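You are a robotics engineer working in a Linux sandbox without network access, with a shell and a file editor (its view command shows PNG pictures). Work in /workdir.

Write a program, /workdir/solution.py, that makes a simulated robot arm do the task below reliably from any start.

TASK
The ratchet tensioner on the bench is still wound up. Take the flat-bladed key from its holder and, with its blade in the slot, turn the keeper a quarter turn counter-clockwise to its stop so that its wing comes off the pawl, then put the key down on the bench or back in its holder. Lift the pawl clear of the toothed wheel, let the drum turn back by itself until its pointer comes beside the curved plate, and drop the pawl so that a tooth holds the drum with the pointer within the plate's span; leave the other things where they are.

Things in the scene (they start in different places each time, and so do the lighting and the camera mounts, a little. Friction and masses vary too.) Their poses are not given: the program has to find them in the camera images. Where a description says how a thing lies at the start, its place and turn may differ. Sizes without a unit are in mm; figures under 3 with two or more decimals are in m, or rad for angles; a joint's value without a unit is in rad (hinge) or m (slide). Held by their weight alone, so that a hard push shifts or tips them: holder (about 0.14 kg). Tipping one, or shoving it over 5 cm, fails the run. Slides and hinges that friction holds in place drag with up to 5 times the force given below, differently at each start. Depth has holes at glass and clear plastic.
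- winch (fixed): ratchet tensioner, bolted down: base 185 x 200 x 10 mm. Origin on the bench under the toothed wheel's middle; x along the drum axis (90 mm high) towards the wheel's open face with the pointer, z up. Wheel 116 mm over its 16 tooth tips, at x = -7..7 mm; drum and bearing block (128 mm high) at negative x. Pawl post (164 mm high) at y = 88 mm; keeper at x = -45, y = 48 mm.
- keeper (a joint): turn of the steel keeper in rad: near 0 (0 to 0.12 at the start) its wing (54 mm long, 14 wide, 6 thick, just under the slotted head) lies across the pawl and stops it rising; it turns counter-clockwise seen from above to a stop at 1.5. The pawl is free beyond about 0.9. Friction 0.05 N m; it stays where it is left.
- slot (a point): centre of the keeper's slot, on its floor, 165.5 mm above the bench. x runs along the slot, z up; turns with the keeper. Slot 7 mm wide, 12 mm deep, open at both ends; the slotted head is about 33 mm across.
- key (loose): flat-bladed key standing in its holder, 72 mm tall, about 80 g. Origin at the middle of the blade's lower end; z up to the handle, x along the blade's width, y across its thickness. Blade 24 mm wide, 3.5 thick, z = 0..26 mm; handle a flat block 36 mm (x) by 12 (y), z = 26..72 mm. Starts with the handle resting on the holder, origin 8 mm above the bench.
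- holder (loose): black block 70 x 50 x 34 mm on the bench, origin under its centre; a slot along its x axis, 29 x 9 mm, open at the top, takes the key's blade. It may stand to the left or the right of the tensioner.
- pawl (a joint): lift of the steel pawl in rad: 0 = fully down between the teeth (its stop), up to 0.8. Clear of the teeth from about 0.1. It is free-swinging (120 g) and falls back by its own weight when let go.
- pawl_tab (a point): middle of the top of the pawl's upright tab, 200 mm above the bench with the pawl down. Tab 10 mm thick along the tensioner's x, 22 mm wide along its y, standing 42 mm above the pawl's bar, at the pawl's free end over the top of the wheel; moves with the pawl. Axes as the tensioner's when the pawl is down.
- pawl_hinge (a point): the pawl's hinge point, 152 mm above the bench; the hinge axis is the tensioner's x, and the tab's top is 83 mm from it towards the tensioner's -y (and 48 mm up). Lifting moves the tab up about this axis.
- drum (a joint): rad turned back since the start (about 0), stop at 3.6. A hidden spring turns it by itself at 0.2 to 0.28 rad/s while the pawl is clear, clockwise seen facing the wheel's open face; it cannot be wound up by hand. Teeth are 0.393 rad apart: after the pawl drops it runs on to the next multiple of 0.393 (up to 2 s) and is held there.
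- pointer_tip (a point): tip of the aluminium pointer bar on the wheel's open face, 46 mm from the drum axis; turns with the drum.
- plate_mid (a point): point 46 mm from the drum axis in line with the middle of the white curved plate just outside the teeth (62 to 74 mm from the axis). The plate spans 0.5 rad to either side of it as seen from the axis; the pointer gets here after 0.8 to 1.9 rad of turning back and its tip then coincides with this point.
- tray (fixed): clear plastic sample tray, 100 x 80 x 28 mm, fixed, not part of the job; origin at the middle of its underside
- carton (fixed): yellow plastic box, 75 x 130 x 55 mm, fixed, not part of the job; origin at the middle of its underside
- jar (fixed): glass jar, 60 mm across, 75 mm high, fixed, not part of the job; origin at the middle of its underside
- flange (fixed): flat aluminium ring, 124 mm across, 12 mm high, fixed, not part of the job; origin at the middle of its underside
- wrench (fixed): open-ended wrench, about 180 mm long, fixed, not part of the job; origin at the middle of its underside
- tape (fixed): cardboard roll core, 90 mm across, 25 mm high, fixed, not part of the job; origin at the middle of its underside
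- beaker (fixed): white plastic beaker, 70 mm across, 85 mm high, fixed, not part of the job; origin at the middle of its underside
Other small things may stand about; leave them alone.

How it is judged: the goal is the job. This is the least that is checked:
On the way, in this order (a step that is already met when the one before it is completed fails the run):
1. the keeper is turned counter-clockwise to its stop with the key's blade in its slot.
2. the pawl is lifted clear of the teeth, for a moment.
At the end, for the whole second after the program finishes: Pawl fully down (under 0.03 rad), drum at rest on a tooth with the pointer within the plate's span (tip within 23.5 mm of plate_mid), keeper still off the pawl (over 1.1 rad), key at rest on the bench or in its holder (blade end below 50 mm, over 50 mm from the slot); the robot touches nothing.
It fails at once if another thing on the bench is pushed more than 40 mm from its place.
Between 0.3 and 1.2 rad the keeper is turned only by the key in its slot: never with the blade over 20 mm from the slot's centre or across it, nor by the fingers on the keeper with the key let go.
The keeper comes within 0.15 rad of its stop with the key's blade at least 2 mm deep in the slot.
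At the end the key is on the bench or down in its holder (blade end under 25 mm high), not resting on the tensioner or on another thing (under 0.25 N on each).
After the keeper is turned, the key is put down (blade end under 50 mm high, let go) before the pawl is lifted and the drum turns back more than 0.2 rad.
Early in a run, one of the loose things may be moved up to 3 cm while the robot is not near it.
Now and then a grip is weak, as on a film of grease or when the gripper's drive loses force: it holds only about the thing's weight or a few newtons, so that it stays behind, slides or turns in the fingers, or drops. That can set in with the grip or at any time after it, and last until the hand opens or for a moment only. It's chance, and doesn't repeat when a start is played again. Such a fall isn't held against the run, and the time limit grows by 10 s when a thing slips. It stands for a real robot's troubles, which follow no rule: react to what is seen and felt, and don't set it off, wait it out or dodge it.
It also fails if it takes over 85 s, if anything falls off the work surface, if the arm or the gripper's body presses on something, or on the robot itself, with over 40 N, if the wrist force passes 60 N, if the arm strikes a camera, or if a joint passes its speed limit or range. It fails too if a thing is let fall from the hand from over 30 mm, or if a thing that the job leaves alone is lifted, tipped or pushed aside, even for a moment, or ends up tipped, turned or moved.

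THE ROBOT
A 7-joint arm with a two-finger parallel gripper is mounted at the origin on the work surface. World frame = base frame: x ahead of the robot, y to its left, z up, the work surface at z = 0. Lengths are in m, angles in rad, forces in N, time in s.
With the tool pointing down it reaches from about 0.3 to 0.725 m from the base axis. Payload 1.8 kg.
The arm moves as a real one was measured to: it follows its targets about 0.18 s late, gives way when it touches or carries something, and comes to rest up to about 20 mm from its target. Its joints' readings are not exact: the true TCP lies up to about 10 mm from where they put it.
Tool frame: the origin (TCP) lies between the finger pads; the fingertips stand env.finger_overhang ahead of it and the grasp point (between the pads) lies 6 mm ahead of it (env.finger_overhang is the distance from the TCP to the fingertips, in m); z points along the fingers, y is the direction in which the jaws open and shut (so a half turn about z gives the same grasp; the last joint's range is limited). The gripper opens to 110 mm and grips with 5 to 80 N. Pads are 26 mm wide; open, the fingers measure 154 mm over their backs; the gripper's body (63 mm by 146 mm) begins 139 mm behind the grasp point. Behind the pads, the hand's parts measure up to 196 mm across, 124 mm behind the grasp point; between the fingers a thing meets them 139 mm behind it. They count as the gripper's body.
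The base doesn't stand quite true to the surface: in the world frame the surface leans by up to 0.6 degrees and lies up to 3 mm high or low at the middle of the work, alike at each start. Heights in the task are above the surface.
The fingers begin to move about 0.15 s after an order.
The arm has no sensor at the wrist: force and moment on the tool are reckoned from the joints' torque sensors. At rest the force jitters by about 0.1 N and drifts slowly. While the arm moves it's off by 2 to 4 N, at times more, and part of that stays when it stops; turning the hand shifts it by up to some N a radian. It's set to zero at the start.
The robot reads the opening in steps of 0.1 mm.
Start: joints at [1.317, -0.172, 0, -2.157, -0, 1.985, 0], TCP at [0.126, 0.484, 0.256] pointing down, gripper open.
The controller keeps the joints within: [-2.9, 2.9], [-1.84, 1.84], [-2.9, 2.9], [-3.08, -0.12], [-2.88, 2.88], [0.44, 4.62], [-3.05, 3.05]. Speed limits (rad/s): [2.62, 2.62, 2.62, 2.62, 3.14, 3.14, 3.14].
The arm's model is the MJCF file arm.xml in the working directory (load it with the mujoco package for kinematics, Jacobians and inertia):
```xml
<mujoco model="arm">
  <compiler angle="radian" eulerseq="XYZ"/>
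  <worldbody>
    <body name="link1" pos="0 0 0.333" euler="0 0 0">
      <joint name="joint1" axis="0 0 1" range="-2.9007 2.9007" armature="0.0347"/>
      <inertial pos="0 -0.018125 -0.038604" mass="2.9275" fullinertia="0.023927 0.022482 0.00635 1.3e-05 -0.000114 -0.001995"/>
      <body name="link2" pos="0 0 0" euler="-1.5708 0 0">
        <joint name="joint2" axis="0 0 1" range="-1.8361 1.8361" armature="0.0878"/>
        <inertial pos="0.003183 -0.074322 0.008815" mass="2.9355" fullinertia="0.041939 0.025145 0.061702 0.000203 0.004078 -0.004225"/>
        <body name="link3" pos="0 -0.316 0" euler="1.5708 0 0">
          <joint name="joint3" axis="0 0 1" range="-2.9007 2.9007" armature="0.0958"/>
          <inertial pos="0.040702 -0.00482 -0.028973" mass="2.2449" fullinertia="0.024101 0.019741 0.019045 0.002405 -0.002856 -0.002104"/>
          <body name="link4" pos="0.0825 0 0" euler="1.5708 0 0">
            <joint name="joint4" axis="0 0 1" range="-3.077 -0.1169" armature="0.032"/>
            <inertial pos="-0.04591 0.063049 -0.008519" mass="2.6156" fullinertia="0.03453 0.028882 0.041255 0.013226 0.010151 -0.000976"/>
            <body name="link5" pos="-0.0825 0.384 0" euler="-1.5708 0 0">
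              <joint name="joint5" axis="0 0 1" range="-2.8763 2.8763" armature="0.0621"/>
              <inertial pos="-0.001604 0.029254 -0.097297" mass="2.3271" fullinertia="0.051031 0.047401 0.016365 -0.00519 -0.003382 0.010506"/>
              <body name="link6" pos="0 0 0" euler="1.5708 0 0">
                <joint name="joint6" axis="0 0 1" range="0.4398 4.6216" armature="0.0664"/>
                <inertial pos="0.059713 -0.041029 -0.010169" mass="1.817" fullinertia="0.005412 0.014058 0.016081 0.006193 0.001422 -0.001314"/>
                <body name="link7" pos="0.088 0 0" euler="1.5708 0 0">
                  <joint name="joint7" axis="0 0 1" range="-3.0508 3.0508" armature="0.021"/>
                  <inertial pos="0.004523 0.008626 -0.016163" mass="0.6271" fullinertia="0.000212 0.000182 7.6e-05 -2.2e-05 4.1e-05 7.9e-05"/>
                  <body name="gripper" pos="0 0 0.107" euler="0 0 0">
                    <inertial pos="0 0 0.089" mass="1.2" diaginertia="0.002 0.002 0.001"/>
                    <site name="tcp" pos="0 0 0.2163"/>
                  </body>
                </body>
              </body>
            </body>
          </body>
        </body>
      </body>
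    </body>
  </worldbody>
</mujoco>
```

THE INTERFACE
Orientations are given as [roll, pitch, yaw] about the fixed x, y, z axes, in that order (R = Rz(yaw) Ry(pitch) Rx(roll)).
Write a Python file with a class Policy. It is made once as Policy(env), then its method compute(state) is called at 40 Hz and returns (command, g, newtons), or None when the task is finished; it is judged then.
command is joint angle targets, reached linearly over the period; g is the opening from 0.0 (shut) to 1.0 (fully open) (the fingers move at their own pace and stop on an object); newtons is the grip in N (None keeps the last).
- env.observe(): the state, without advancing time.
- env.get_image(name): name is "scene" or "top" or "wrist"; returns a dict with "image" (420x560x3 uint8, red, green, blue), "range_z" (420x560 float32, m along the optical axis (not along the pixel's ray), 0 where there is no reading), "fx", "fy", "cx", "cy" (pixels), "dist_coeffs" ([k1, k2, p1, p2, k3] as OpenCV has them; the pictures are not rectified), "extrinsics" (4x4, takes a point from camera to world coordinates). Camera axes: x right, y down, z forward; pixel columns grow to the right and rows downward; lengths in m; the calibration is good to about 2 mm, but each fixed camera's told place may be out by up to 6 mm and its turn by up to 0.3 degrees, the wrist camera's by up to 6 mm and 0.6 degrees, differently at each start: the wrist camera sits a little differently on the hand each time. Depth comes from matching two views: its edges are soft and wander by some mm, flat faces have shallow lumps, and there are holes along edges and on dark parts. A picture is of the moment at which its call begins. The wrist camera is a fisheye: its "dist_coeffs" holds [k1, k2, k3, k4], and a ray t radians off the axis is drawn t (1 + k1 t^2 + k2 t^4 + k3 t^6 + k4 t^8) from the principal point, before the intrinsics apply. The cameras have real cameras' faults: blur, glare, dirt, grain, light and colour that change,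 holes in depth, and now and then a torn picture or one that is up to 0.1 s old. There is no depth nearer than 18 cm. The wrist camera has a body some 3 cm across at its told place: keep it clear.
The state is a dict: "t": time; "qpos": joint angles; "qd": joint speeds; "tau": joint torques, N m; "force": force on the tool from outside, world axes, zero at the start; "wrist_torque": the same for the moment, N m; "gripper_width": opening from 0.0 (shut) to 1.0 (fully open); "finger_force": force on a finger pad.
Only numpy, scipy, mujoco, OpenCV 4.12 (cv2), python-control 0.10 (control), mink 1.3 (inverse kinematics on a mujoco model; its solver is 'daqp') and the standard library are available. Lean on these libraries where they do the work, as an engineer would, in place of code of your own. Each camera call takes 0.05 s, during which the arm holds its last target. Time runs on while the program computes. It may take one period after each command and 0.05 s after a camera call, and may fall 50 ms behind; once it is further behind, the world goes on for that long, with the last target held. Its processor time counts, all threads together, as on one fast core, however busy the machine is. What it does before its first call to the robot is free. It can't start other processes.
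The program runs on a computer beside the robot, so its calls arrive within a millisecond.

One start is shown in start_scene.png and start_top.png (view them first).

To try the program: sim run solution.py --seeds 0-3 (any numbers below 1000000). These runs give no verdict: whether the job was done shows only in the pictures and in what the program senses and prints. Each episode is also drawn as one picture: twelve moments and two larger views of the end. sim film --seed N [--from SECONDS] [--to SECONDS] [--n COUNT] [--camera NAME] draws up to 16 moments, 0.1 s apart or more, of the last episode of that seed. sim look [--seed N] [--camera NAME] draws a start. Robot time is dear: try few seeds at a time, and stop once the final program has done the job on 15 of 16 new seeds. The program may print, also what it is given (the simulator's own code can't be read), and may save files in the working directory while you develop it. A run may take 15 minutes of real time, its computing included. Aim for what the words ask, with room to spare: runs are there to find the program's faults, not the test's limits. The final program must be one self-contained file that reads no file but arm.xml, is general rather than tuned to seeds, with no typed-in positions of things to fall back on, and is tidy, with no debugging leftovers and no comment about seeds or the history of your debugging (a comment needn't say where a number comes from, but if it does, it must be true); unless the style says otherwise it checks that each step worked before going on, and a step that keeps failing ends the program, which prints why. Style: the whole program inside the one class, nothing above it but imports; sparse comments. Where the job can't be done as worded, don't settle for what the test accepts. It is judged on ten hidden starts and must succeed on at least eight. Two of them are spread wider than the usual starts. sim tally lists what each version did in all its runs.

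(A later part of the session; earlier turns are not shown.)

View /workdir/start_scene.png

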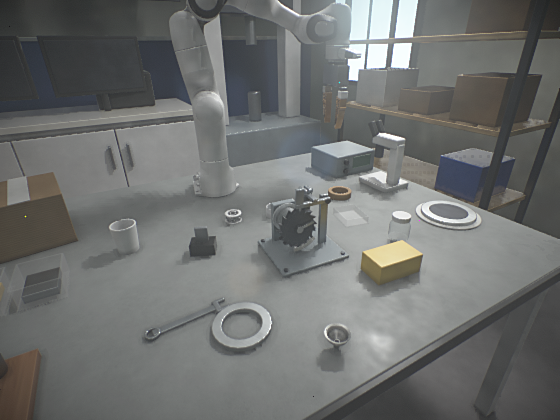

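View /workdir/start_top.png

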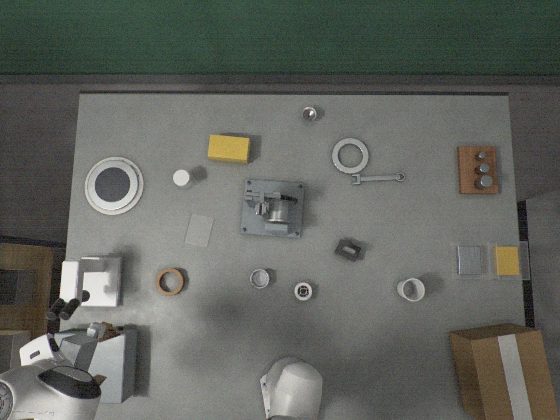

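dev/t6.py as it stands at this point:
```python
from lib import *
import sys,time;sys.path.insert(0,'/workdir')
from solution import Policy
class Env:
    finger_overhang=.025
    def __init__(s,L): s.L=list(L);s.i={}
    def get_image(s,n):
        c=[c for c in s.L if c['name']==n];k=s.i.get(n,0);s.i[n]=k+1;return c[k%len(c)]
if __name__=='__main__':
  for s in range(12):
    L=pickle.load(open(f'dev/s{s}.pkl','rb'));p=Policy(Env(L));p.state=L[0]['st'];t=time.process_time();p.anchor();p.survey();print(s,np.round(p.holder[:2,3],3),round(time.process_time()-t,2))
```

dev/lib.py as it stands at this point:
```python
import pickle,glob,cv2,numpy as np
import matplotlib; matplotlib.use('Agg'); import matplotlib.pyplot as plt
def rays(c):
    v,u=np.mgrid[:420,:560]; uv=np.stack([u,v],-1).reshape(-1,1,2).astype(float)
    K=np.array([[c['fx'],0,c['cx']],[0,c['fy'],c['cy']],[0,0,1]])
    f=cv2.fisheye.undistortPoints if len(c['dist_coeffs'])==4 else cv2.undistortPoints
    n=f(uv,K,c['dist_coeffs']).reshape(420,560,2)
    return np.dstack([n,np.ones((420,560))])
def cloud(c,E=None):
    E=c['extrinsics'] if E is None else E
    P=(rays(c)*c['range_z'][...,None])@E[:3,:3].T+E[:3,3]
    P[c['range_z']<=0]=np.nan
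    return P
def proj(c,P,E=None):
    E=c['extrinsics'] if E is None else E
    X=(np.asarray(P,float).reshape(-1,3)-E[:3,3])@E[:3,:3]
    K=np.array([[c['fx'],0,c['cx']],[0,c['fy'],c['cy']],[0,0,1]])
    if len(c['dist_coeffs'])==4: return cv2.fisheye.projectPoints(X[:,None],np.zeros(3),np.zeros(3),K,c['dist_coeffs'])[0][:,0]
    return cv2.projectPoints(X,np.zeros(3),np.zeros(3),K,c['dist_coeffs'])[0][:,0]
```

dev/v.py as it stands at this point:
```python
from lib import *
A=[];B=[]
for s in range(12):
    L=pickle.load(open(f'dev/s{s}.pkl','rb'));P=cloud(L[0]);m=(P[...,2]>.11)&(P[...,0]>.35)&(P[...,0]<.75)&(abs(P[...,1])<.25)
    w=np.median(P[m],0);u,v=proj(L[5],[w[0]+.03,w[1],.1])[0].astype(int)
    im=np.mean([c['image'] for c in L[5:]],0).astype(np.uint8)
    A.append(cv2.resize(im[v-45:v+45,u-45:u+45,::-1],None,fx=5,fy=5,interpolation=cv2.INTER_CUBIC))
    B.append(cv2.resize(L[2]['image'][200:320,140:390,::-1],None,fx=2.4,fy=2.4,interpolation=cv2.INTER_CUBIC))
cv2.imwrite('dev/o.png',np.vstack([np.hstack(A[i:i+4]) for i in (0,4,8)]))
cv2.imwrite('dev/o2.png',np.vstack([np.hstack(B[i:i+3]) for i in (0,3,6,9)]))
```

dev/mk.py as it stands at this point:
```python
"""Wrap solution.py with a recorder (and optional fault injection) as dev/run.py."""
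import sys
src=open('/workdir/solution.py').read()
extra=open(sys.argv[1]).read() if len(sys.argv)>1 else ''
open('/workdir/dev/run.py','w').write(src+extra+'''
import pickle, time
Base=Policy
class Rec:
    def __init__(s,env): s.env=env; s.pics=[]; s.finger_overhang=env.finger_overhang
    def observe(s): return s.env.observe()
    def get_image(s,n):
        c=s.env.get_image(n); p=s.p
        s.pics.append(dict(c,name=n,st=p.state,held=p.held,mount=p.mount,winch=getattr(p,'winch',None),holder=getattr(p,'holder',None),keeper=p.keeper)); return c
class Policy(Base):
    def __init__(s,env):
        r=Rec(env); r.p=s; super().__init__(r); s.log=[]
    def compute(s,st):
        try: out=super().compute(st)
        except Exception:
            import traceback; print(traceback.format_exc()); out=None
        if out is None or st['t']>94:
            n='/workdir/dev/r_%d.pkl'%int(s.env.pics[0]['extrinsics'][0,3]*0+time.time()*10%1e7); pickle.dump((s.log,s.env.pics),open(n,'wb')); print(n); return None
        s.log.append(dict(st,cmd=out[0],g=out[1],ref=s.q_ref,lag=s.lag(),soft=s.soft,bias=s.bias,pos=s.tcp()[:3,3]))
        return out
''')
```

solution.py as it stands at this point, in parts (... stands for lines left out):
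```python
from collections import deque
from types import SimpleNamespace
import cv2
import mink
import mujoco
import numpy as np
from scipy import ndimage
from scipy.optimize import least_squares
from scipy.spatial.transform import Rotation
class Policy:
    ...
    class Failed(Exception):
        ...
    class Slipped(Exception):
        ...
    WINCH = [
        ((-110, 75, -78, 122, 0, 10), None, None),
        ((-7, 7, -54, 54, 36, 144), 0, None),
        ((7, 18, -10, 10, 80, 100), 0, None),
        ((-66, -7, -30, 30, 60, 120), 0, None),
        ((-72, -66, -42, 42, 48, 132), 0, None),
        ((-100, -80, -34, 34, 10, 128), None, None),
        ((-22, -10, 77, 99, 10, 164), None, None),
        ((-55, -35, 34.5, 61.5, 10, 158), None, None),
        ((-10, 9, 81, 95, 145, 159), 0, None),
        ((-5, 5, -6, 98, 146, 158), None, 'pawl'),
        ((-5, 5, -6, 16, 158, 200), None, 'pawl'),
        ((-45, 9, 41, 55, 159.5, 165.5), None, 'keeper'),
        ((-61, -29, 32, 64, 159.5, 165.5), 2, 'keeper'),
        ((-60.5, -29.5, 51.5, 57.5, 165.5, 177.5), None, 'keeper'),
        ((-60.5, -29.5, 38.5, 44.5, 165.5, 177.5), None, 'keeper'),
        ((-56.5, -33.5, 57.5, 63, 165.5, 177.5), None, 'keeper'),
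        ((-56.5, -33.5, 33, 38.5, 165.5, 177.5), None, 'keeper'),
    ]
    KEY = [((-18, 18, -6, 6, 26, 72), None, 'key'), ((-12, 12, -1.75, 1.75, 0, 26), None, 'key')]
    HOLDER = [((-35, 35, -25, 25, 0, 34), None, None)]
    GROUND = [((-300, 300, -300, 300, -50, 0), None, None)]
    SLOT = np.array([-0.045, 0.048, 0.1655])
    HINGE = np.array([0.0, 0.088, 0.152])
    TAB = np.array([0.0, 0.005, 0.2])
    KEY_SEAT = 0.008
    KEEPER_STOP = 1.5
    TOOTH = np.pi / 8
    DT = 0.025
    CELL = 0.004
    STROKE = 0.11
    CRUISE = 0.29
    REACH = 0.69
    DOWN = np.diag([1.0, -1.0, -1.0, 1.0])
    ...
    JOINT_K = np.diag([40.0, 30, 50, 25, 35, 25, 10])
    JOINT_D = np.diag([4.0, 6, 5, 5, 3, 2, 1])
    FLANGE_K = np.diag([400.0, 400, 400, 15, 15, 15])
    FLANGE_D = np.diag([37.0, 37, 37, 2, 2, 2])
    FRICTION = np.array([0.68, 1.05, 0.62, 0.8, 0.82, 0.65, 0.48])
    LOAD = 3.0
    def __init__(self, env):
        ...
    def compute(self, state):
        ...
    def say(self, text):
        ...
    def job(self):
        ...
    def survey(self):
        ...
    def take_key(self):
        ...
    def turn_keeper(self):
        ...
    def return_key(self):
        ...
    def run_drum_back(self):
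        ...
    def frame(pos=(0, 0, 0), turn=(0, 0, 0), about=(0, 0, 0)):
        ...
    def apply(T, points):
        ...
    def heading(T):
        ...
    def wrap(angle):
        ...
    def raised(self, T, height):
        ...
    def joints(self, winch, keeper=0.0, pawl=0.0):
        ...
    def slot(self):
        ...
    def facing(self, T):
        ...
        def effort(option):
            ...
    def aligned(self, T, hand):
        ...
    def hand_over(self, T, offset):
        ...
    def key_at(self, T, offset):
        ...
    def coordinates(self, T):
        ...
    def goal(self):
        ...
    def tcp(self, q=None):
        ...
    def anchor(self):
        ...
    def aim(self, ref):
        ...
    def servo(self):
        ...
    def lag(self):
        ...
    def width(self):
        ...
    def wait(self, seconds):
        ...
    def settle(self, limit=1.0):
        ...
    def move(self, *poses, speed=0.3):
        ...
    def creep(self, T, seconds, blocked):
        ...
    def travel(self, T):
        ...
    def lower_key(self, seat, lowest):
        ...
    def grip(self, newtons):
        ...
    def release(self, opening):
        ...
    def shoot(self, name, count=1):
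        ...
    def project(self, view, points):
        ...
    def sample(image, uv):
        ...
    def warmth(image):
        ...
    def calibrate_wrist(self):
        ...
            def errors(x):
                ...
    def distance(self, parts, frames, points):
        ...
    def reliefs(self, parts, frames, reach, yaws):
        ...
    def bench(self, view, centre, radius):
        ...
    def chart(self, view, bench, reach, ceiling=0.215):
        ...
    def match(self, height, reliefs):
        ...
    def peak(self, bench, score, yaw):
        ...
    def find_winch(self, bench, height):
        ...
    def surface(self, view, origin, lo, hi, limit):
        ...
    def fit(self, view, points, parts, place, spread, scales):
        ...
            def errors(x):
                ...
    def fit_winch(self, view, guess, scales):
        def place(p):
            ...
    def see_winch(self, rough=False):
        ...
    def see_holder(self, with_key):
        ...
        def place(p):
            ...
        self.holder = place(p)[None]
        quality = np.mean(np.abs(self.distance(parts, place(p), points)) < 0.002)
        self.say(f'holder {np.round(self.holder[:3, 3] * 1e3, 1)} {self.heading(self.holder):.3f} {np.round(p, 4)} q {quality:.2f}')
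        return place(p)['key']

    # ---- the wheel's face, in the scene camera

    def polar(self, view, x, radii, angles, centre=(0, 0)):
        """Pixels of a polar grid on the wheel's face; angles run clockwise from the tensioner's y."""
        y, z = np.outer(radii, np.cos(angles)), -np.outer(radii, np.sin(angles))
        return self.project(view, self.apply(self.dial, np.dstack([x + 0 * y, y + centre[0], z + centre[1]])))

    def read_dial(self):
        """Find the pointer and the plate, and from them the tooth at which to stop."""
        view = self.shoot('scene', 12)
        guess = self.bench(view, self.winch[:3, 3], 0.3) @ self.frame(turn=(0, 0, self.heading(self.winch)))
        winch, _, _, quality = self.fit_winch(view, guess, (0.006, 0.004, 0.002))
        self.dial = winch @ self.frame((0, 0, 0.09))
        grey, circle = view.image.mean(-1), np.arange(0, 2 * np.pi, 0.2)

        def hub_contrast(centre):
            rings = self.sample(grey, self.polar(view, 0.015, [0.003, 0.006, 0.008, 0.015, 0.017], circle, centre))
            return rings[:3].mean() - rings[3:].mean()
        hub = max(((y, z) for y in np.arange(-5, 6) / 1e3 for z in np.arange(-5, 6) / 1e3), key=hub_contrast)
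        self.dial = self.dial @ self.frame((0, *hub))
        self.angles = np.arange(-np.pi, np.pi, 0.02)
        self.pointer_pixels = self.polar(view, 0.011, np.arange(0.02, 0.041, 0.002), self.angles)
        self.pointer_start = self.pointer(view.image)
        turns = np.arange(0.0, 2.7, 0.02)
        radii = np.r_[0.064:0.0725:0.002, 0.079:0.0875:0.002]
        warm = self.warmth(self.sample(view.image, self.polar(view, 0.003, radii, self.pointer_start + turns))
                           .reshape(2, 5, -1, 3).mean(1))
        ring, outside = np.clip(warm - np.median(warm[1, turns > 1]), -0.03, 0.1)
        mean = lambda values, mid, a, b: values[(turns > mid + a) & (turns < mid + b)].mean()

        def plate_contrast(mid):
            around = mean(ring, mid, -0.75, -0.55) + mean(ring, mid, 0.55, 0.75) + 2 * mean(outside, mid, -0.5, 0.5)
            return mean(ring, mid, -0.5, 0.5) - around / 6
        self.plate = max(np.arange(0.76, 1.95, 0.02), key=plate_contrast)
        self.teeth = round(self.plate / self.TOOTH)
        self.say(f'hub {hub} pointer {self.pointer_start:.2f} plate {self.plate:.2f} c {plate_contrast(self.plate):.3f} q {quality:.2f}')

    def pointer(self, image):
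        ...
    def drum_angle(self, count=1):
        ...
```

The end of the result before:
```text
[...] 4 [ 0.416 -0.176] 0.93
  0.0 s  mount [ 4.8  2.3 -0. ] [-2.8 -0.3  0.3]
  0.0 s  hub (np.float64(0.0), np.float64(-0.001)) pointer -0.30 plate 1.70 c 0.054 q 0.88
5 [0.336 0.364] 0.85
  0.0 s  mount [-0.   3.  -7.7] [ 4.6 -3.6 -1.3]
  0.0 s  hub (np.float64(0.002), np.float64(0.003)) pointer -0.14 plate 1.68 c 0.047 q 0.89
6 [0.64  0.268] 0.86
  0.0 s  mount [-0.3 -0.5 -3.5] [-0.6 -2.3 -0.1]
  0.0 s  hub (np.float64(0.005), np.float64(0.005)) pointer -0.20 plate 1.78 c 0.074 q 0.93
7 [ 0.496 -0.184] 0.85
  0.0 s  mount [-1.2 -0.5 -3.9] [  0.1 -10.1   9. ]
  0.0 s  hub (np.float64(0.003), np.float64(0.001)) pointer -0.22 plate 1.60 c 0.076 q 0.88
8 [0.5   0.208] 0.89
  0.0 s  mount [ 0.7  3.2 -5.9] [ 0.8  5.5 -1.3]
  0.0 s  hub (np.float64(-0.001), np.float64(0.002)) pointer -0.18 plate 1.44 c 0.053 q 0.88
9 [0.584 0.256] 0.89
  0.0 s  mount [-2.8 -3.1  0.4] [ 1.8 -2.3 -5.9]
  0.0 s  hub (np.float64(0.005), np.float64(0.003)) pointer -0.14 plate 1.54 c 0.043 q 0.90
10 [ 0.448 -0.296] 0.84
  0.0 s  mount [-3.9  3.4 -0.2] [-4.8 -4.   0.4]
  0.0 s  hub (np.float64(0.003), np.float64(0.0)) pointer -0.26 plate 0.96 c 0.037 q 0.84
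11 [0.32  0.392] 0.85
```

```bash
cd /workdir; python - <<'E'
s=open('solution.py').read()
s=s.replace('''        winch, _, _, quality = self.fit_winch(view, guess, (0.006, 0.004, 0.002))
''','''        away = guess[:2, 3] - view.pose[:2, 3]
        guess[:2, 3] += 0.012 * away / np.linalg.norm(away)
        winch, _, _, quality = self.fit_winch(view, guess, (0.006, 0.004, 0.002))
''')
s=s.replace('''self.polar(view, 0.015, [0.003, 0.006, 0.008, 0.015, 0.017], circle, centre))
            return rings[:3].mean() - rings[3:].mean()''','''self.polar(view, 0.017, [0.003, 0.006, 0.008, 0.012, 0.014], circle, centre))
            return np.percentile(rings[:3], 20) - np.percentile(rings[3:], 40)''')
open('solution.py','w').write(s)
E
cat > dev/t7.py <<'E'
from t6 import *
f,a=plt.subplots(3,4,figsize=(20,15));a=a.ravel()
for s in range(12):
    L=pickle.load(open(f'dev/s{s}.pkl','rb'));p=Policy(Env(L));p.state=L[0]['st'];p.anchor();p.survey();v=p.shoot('scene',4)
    g=np.arange(-.09,.09,.0005);y,z=np.meshgrid(g,-g);I=p.sample(v.image,p.project(v,p.apply(p.dial,np.dstack([.011+0*y,y,z]))))
    a[s].imshow(I/I.max(),extent=(-90,90,-90,90));t=p.pointer_start;a[s].plot([0,46*np.cos(t)],[0,-46*np.sin(t)],'r',lw=.7)
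    t=t+p.plate+np.linspace(-.5,.5,20);a[s].plot(68*np.cos(t),-68*np.sin(t),'r',lw=.7)
plt.tight_layout();plt.savefig('dev/o.png',dpi=90)
E
python dev/t7.py | grep hub
```

View /workdir/dev/o.png

```text
  0.0 s  hub (np.float64(-0.002), np.float64(0.001)) pointer -0.20 plate 1.02 c 0.044 q 0.88
  0.0 s  hub (np.float64(0.001), np.float64(-0.001)) pointer -0.28 plate 1.66 c 0.028 q 0.91
  0.0 s  hub (np.float64(-0.001), np.float64(-0.002)) pointer -0.28 plate 1.48 c 0.068 q 0.91
  0.0 s  hub (np.float64(-0.001), np.float64(-0.001)) pointer -0.26 plate 1.52 c 0.062 q 0.91
  0.0 s  hub (np.float64(0.001), np.float64(-0.001)) pointer -0.24 plate 1.58 c 0.084 q 0.89
  0.0 s  hub (np.float64(-0.002), np.float64(0.0)) pointer -0.24 plate 1.64 c 0.062 q 0.88
  0.0 s  hub (np.float64(0.001), np.float64(-0.001)) pointer -0.26 plate 1.76 c 0.049 q 0.89
  0.0 s  hub (np.float64(-0.004), np.float64(0.005)) pointer -0.12 plate 1.60 c 0.073 q 0.93
  0.0 s  hub (np.float64(-0.002), np.float64(-0.001)) pointer -0.24 plate 1.58 c 0.071 q 0.88
  0.0 s  hub (np.float64(-0.003), np.float64(0.0)) pointer -0.24 plate 1.44 c 0.049 q 0.88
  0.0 s  hub (np.float64(0.002), np.float64(0.0)) pointer -0.22 plate 1.58 c 0.050 q 0.90
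  0.0 s  hub (np.float64(0.003), np.float64(0.0)) pointer -0.26 plate 0.96 c 0.040 q 0.84
```

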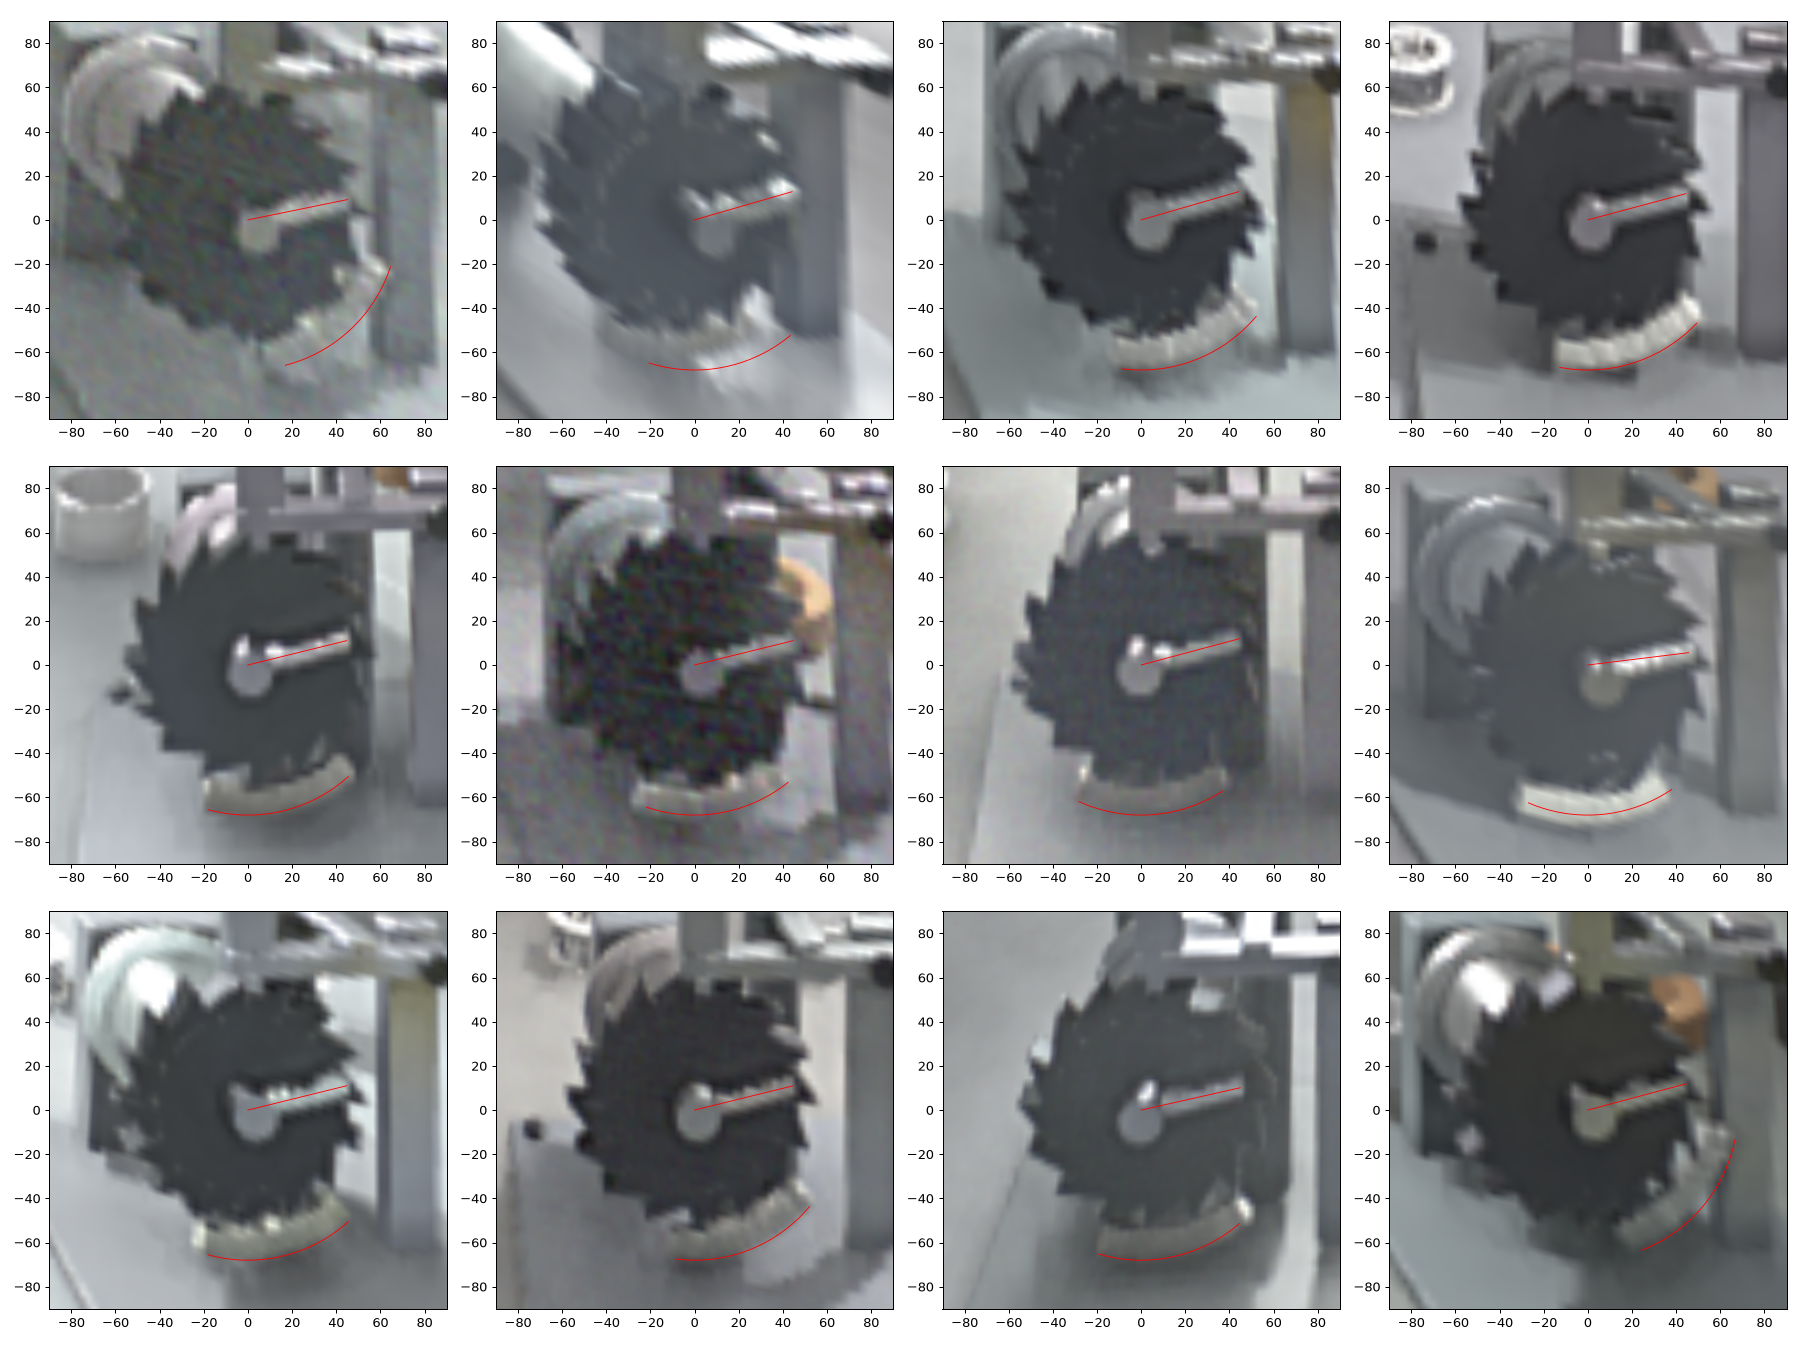

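```bash
cd /workdir; python - <<'E'
s=open('solution.py').read()
a=s.index("        grey, circle = view");b=s.index("        self.angles = np.arange(-np.pi")
s=s[:a]+s[b:]
s=s.replace("hub {hub} ","").replace(", angles, centre=(0, 0))",", angles)").replace("y + centre[0], z + centre[1]","y, z")
open('solution.py','w').write(s)
E
python dev/t6.py | grep pointer; python dev/mk.py; sim run dev/run.py --seeds 0
```

```text
  0.0 s  pointer -0.24 plate 1.06 c 0.045 q 0.88
  0.0 s  pointer -0.22 plate 1.60 c 0.029 q 0.91
  0.0 s  pointer -0.24 plate 1.46 c 0.067 q 0.91
  0.0 s  pointer -0.24 plate 1.52 c 0.062 q 0.91
  0.0 s  pointer -0.18 plate 1.52 c 0.083 q 0.89
  0.0 s  pointer -0.26 plate 1.68 c 0.060 q 0.88
  0.0 s  pointer -0.22 plate 1.72 c 0.054 q 0.89
  0.0 s  pointer -0.32 plate 1.84 c 0.084 q 0.93
  0.0 s  pointer -0.24 plate 1.60 c 0.074 q 0.88
  0.0 s  pointer -0.26 plate 1.52 c 0.042 q 0.88
  0.0 s  pointer -0.20 plate 1.54 c 0.051 q 0.90
  0.0 s  pointer -0.22 plate 0.90 c 0.045 q 0.84
seed 0: stopped at 40.88 s: the program stopped with an error, or used up its computing time (40.88 s, 0.81 s of it while the program computed)
  peaks (forces smoothed over 0.04 s; joint_speed as a share of its limit): {'wrist_N': 8.43, 'joint_speed': 0.68}
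  printed:
    Traceback (most recent call last):
      File "/workdir/dev/run.py", line 660, in compute
        n='/workdir/dev/r_%d.pkl'%int(s.env.pics[0]['extrinsics'][0,3]*0+time.time()*10%1e7); pickle.dump((s.log,s.env.pics),open(n,'wb')); print(n); return None
                                                                                              ~~~~~~~~~~~^^^^^^^^^^^^^^^^^^^^^^^^^^^^^^^^^
    OSError: [Errno 27] File too large
      0.0 s  mount [-3.1  2.1 -4. ] [ 8.4 -1.9 -3.5]
      0.0 s  pointer -0.24 plate 1.08 c 0.047 q 0.86
      5.7 s  holder [ 4.419e+02 -1.976e+02 -4.000e-01] 2.154 [ 0.0011 -0.0029 -0.0001  0.0013  0.0006  0.0537  0.0003  0.0004  0.0075] q 1.00
      7.7 s  width 0.0099
     11.5 s  slot [416.4  89.5 166.6] yaw 0.090 keeper 0.069 pawl -0.003 q 0.97
     12.8 s  slot [416.   90.6 166.5] yaw 0.087 keeper 0.079 pawl -0.001 q 0.98
     13.8 s  slot [415.7  90.2 166.2] yaw 0.089 keeper 0.075 pawl -0.002 q 0.96
     14.9 s  touched at -0.0002
     18.1 s  stop at 0.379
     20.0 s  slot [416.4  88.6 166.1] yaw 0.082 keeper 1.531 pawl 0.002 q 0.99
     24.7 s  holder [ 4.386e+02 -2.001e+02  1.000e-01] 2.167 [-0.0003  0.0041  0.0004 -0.0034 -0.0009  0.0128  0.      0.      0.    ] q 0.98
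     27.7 s  seated at 0.0074
     29.8 s  holder [ 4.381e+02 -1.997e+02 -4.000e-01] 2.143 [ 0.0006  0.0002 -0.0001  0.0004  0.0017  0.0426 -0.0001 -0.0018 -0.0096] q 0.99
     32.4 s  slot [414.8  89.6 165. ] yaw 0.097 keeper 1.531 pawl -0.001 q 0.93
     34.7 s  width 0.0080
     35.4 s  drum 0.06
     35.6 s  drum 0.16
     35.8 s  drum 0.20
     36.0 s  drum 0.28
     36.2 s  drum 0.32
     36.4 s  drum 0.38
     36.6 s  drum 0.42
     36.8 s  drum 0.50
     37.0 s  drum 0.46
     37.2 s  drum 0.54
     37.4 s  drum 0.60
     37.6 s  drum 0.70
     37.8 s  drum 0.74
     38.0 s  drum 0.80
     38.2 s  drum 0.86
     38.4 s  drum 0.88
     40.6 s  slot [415.   89.8 165.2] yaw 0.096 keeper 1.531 pawl -0.003 q 0.93
     40.6 s  drum 1.20 wanted 1.18
seed 0 drawn, picture: /workdir/pics/film_15_0.png
1 run
```

View /workdir/pics/film_15_0.png

```bash
cd /workdir; ls -la dev/r_*; rm dev/r_*; mkdir -p dev/rec; python - <<'E'
s=open('dev/mk.py').read()
a=s.index("            n='/workdir");b=s.index("        s.log.append")
s=s[:a]+'''            n='/workdir/dev/rec/%d'%int(time.time()*10%1e7); pickle.dump(s.log,open(n+'.log','wb')); P=s.env.pics
            for i in range(0,len(P),10): pickle.dump(P[i:i+10],open(n+'_%02d.pkl'%(i//10),'wb'))
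            print('rec',n[17:]); return None
'''+s[b:]
open('dev/mk.py','w').write(s)
E
cat >> dev/lib.py <<'E'
def load(n):
    return pickle.load(open(f'/workdir/dev/rec/{n}.log','rb')),[c for f in sorted(glob.glob(f'/workdir/dev/rec/{n}_*')) for c in pickle.load(open(f,'rb'))]
E
cat > dev/pl.py <<'E'
from lib import *
import sys
log=pickle.load(open(f'/workdir/dev/rec/{sys.argv[1]}.log','rb'))
if len(sys.argv)>2: log=[l for l in log if float(sys.argv[2])<l['t']<float(sys.argv[3])]
g=lambda k:np.array([l[k] for l in log]);t=g('t')
f,a=plt.subplots(8,1,figsize=(18,15),sharex=True)
a[0].plot(t,g('pos')[:,2]);a[1].plot(t,g('lag')[:,:3]*1e3);a[1].set_ylim(-5,5);a[2].plot(t,g('lag')[:,3:]);a[2].set_ylim(-.06,.06);a[3].plot(t,g('force'));a[4].plot(t,g('wrist_torque'));a[5].plot(t,g('gripper_width')*110);a[5].set_ylim(-1,20);a[6].plot(t,g('finger_force'));a[7].plot(t,g('bias'))
for x,n in zip(a,'z lag rotlag force torque width finger bias'.split()): x.grid();x.set_ylabel(n)
plt.tight_layout();plt.savefig('/workdir/dev/o.png',dpi=90)
E
python dev/mk.py; sim run dev/run.py --seeds 1-2 | grep -v "s  drum [0-9.]*$"; df -h /workdir | tail -1
```

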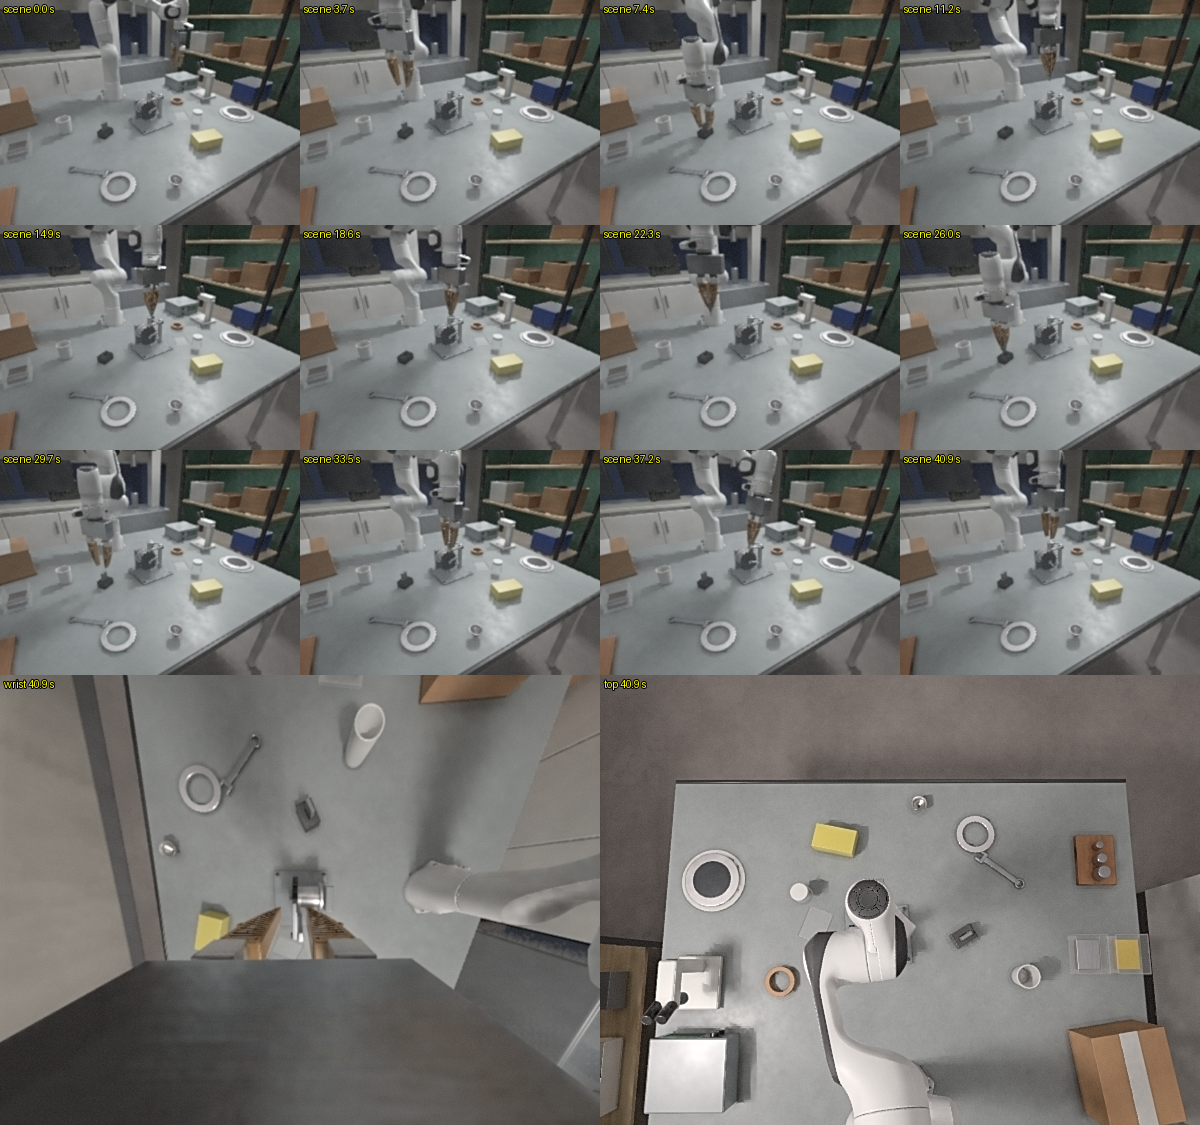

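```text
-rw-r--r-- 1 agent agent 67108864 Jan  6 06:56 dev/r_2186064.pkl
seed 1: ran (44.32 s, 1.12 s of it while the program computed)
  peaks (forces smoothed over 0.04 s; joint_speed as a share of its limit): {'wrist_N': 5.72, 'joint_speed': 0.69}
  printed:
      0.0 s  mount [-2.4 -3.1 -3.4] [ 0.5 -4.8 -2.9]
      0.0 s  pointer -0.22 plate 1.60 c 0.028 q 0.90
      5.9 s  holder [ 5.719e+02 -3.875e+02 -1.000e-01] 1.678 [-3.50e-03  1.00e-04 -1.00e-04 -8.00e-04 -2.40e-03  1.03e-01  1.00e-04
      1.80e-03 -8.20e-03] q 1.00
      8.3 s  width 0.0099
     11.4 s  slot [568.7 -29.6 166.1] yaw 0.428 keeper 0.067 pawl -0.004 q 0.99
     12.7 s  slot [568.  -28.7 165.8] yaw 0.427 keeper 0.068 pawl -0.003 q 0.99
     14.4 s  slot [568.7 -29.1 165.8] yaw 0.415 keeper 0.108 pawl -0.005 q 0.97
     15.5 s  touched at 0.0005
     18.7 s  stop at 0.379
     21.2 s  slot [568.6 -30.7 165.7] yaw 0.412 keeper 1.489 pawl -0.004 q 0.99
     23.9 s  holder [ 572.2 -386.5   -0.6] 1.662 [ 0.001  -0.0004 -0.0005  0.0017  0.003  -0.0157  0.      0.      0.    ] q 0.99
     27.4 s  seated at 0.0088
     29.0 s  holder [ 5.725e+02 -3.869e+02 -3.000e-01] 1.676 [-0.0004 -0.0002 -0.0003  0.0006 -0.0069 -0.0739  0.0003  0.0006 -0.0301] q 1.00
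     32.2 s  slot [568.7 -31.5 165.4] yaw 0.430 keeper 1.489 pawl -0.005 q 0.99
     34.6 s  width 0.0080
     42.6 s  slot [568.9 -31.6 165.5] yaw 0.429 keeper 1.444 pawl -0.005 q 0.99
     42.6 s  drum 1.42 wanted 1.57
    rec 2187131
seed 2: ran (43.98 s, 1.06 s of it while the program computed)
  peaks (forces smoothed over 0.04 s; joint_speed as a share of its limit): {'wrist_N': 10.56, 'joint_speed': 0.68}
  printed:
      0.0 s  mount [-4.1  2.4 -1.2] [-3.7 -1.1 11. ]
      0.0 s  pointer -0.22 plate 1.44 c 0.067 q 0.89
      6.3 s  holder [ 562.8 -196.2   -1.1] 1.285 [-0.0006  0.0011 -0.0001 -0.0015 -0.0022  0.0599 -0.0007 -0.0006 -0.0089] q 1.00
      8.2 s  width 0.0099
     11.4 s  slot [620.4 101.8 165.6] yaw -0.170 keeper 0.093 pawl 0.000 q 0.98
     13.2 s  slot [619.1 102.7 165.5] yaw -0.161 keeper 0.108 pawl 0.002 q 0.98
     14.9 s  slot [619.4 102.5 165.1] yaw -0.176 keeper 0.098 pawl 0.001 q 0.96
     16.3 s  touched at -0.0026
     19.5 s  stop at 0.396
     22.0 s  slot [619. 101. 165.] yaw -0.173 keeper 1.518 pawl 0.002 q 0.99
     24.7 s  holder [ 561.7 -193.5   -1.5] 1.299 [ 0.0023  0.0018 -0.0004  0.0003  0.0022  0.0137  0.      0.      0.    ] q 0.98
     27.5 s  seated at 0.0154
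     29.4 s  holder [ 561.5 -194.6   -1.1] 1.242 [-0.0012 -0.0002 -0.0001 -0.0008 -0.0003  0.0173  0.0014 -0.0001  0.0199] q 0.99
     32.5 s  slot [617.6  99.5 164.1] yaw -0.178 keeper 1.476 pawl 0.001 q 0.98
     34.8 s  width 0.0078
     42.4 s  slot [617.7  99.8 164. ] yaw -0.177 keeper 1.532 pawl 0.001 q 0.99
     42.4 s  drum 1.54 wanted 1.57
    rec 2187167
seed 1 drawn, picture: /workdir/pics/film_17_1.png
seed 2 drawn, picture: /workdir/pics/film_17_2.png
2 run
/dev/vda        252G  2.7G   79G   4% /
```

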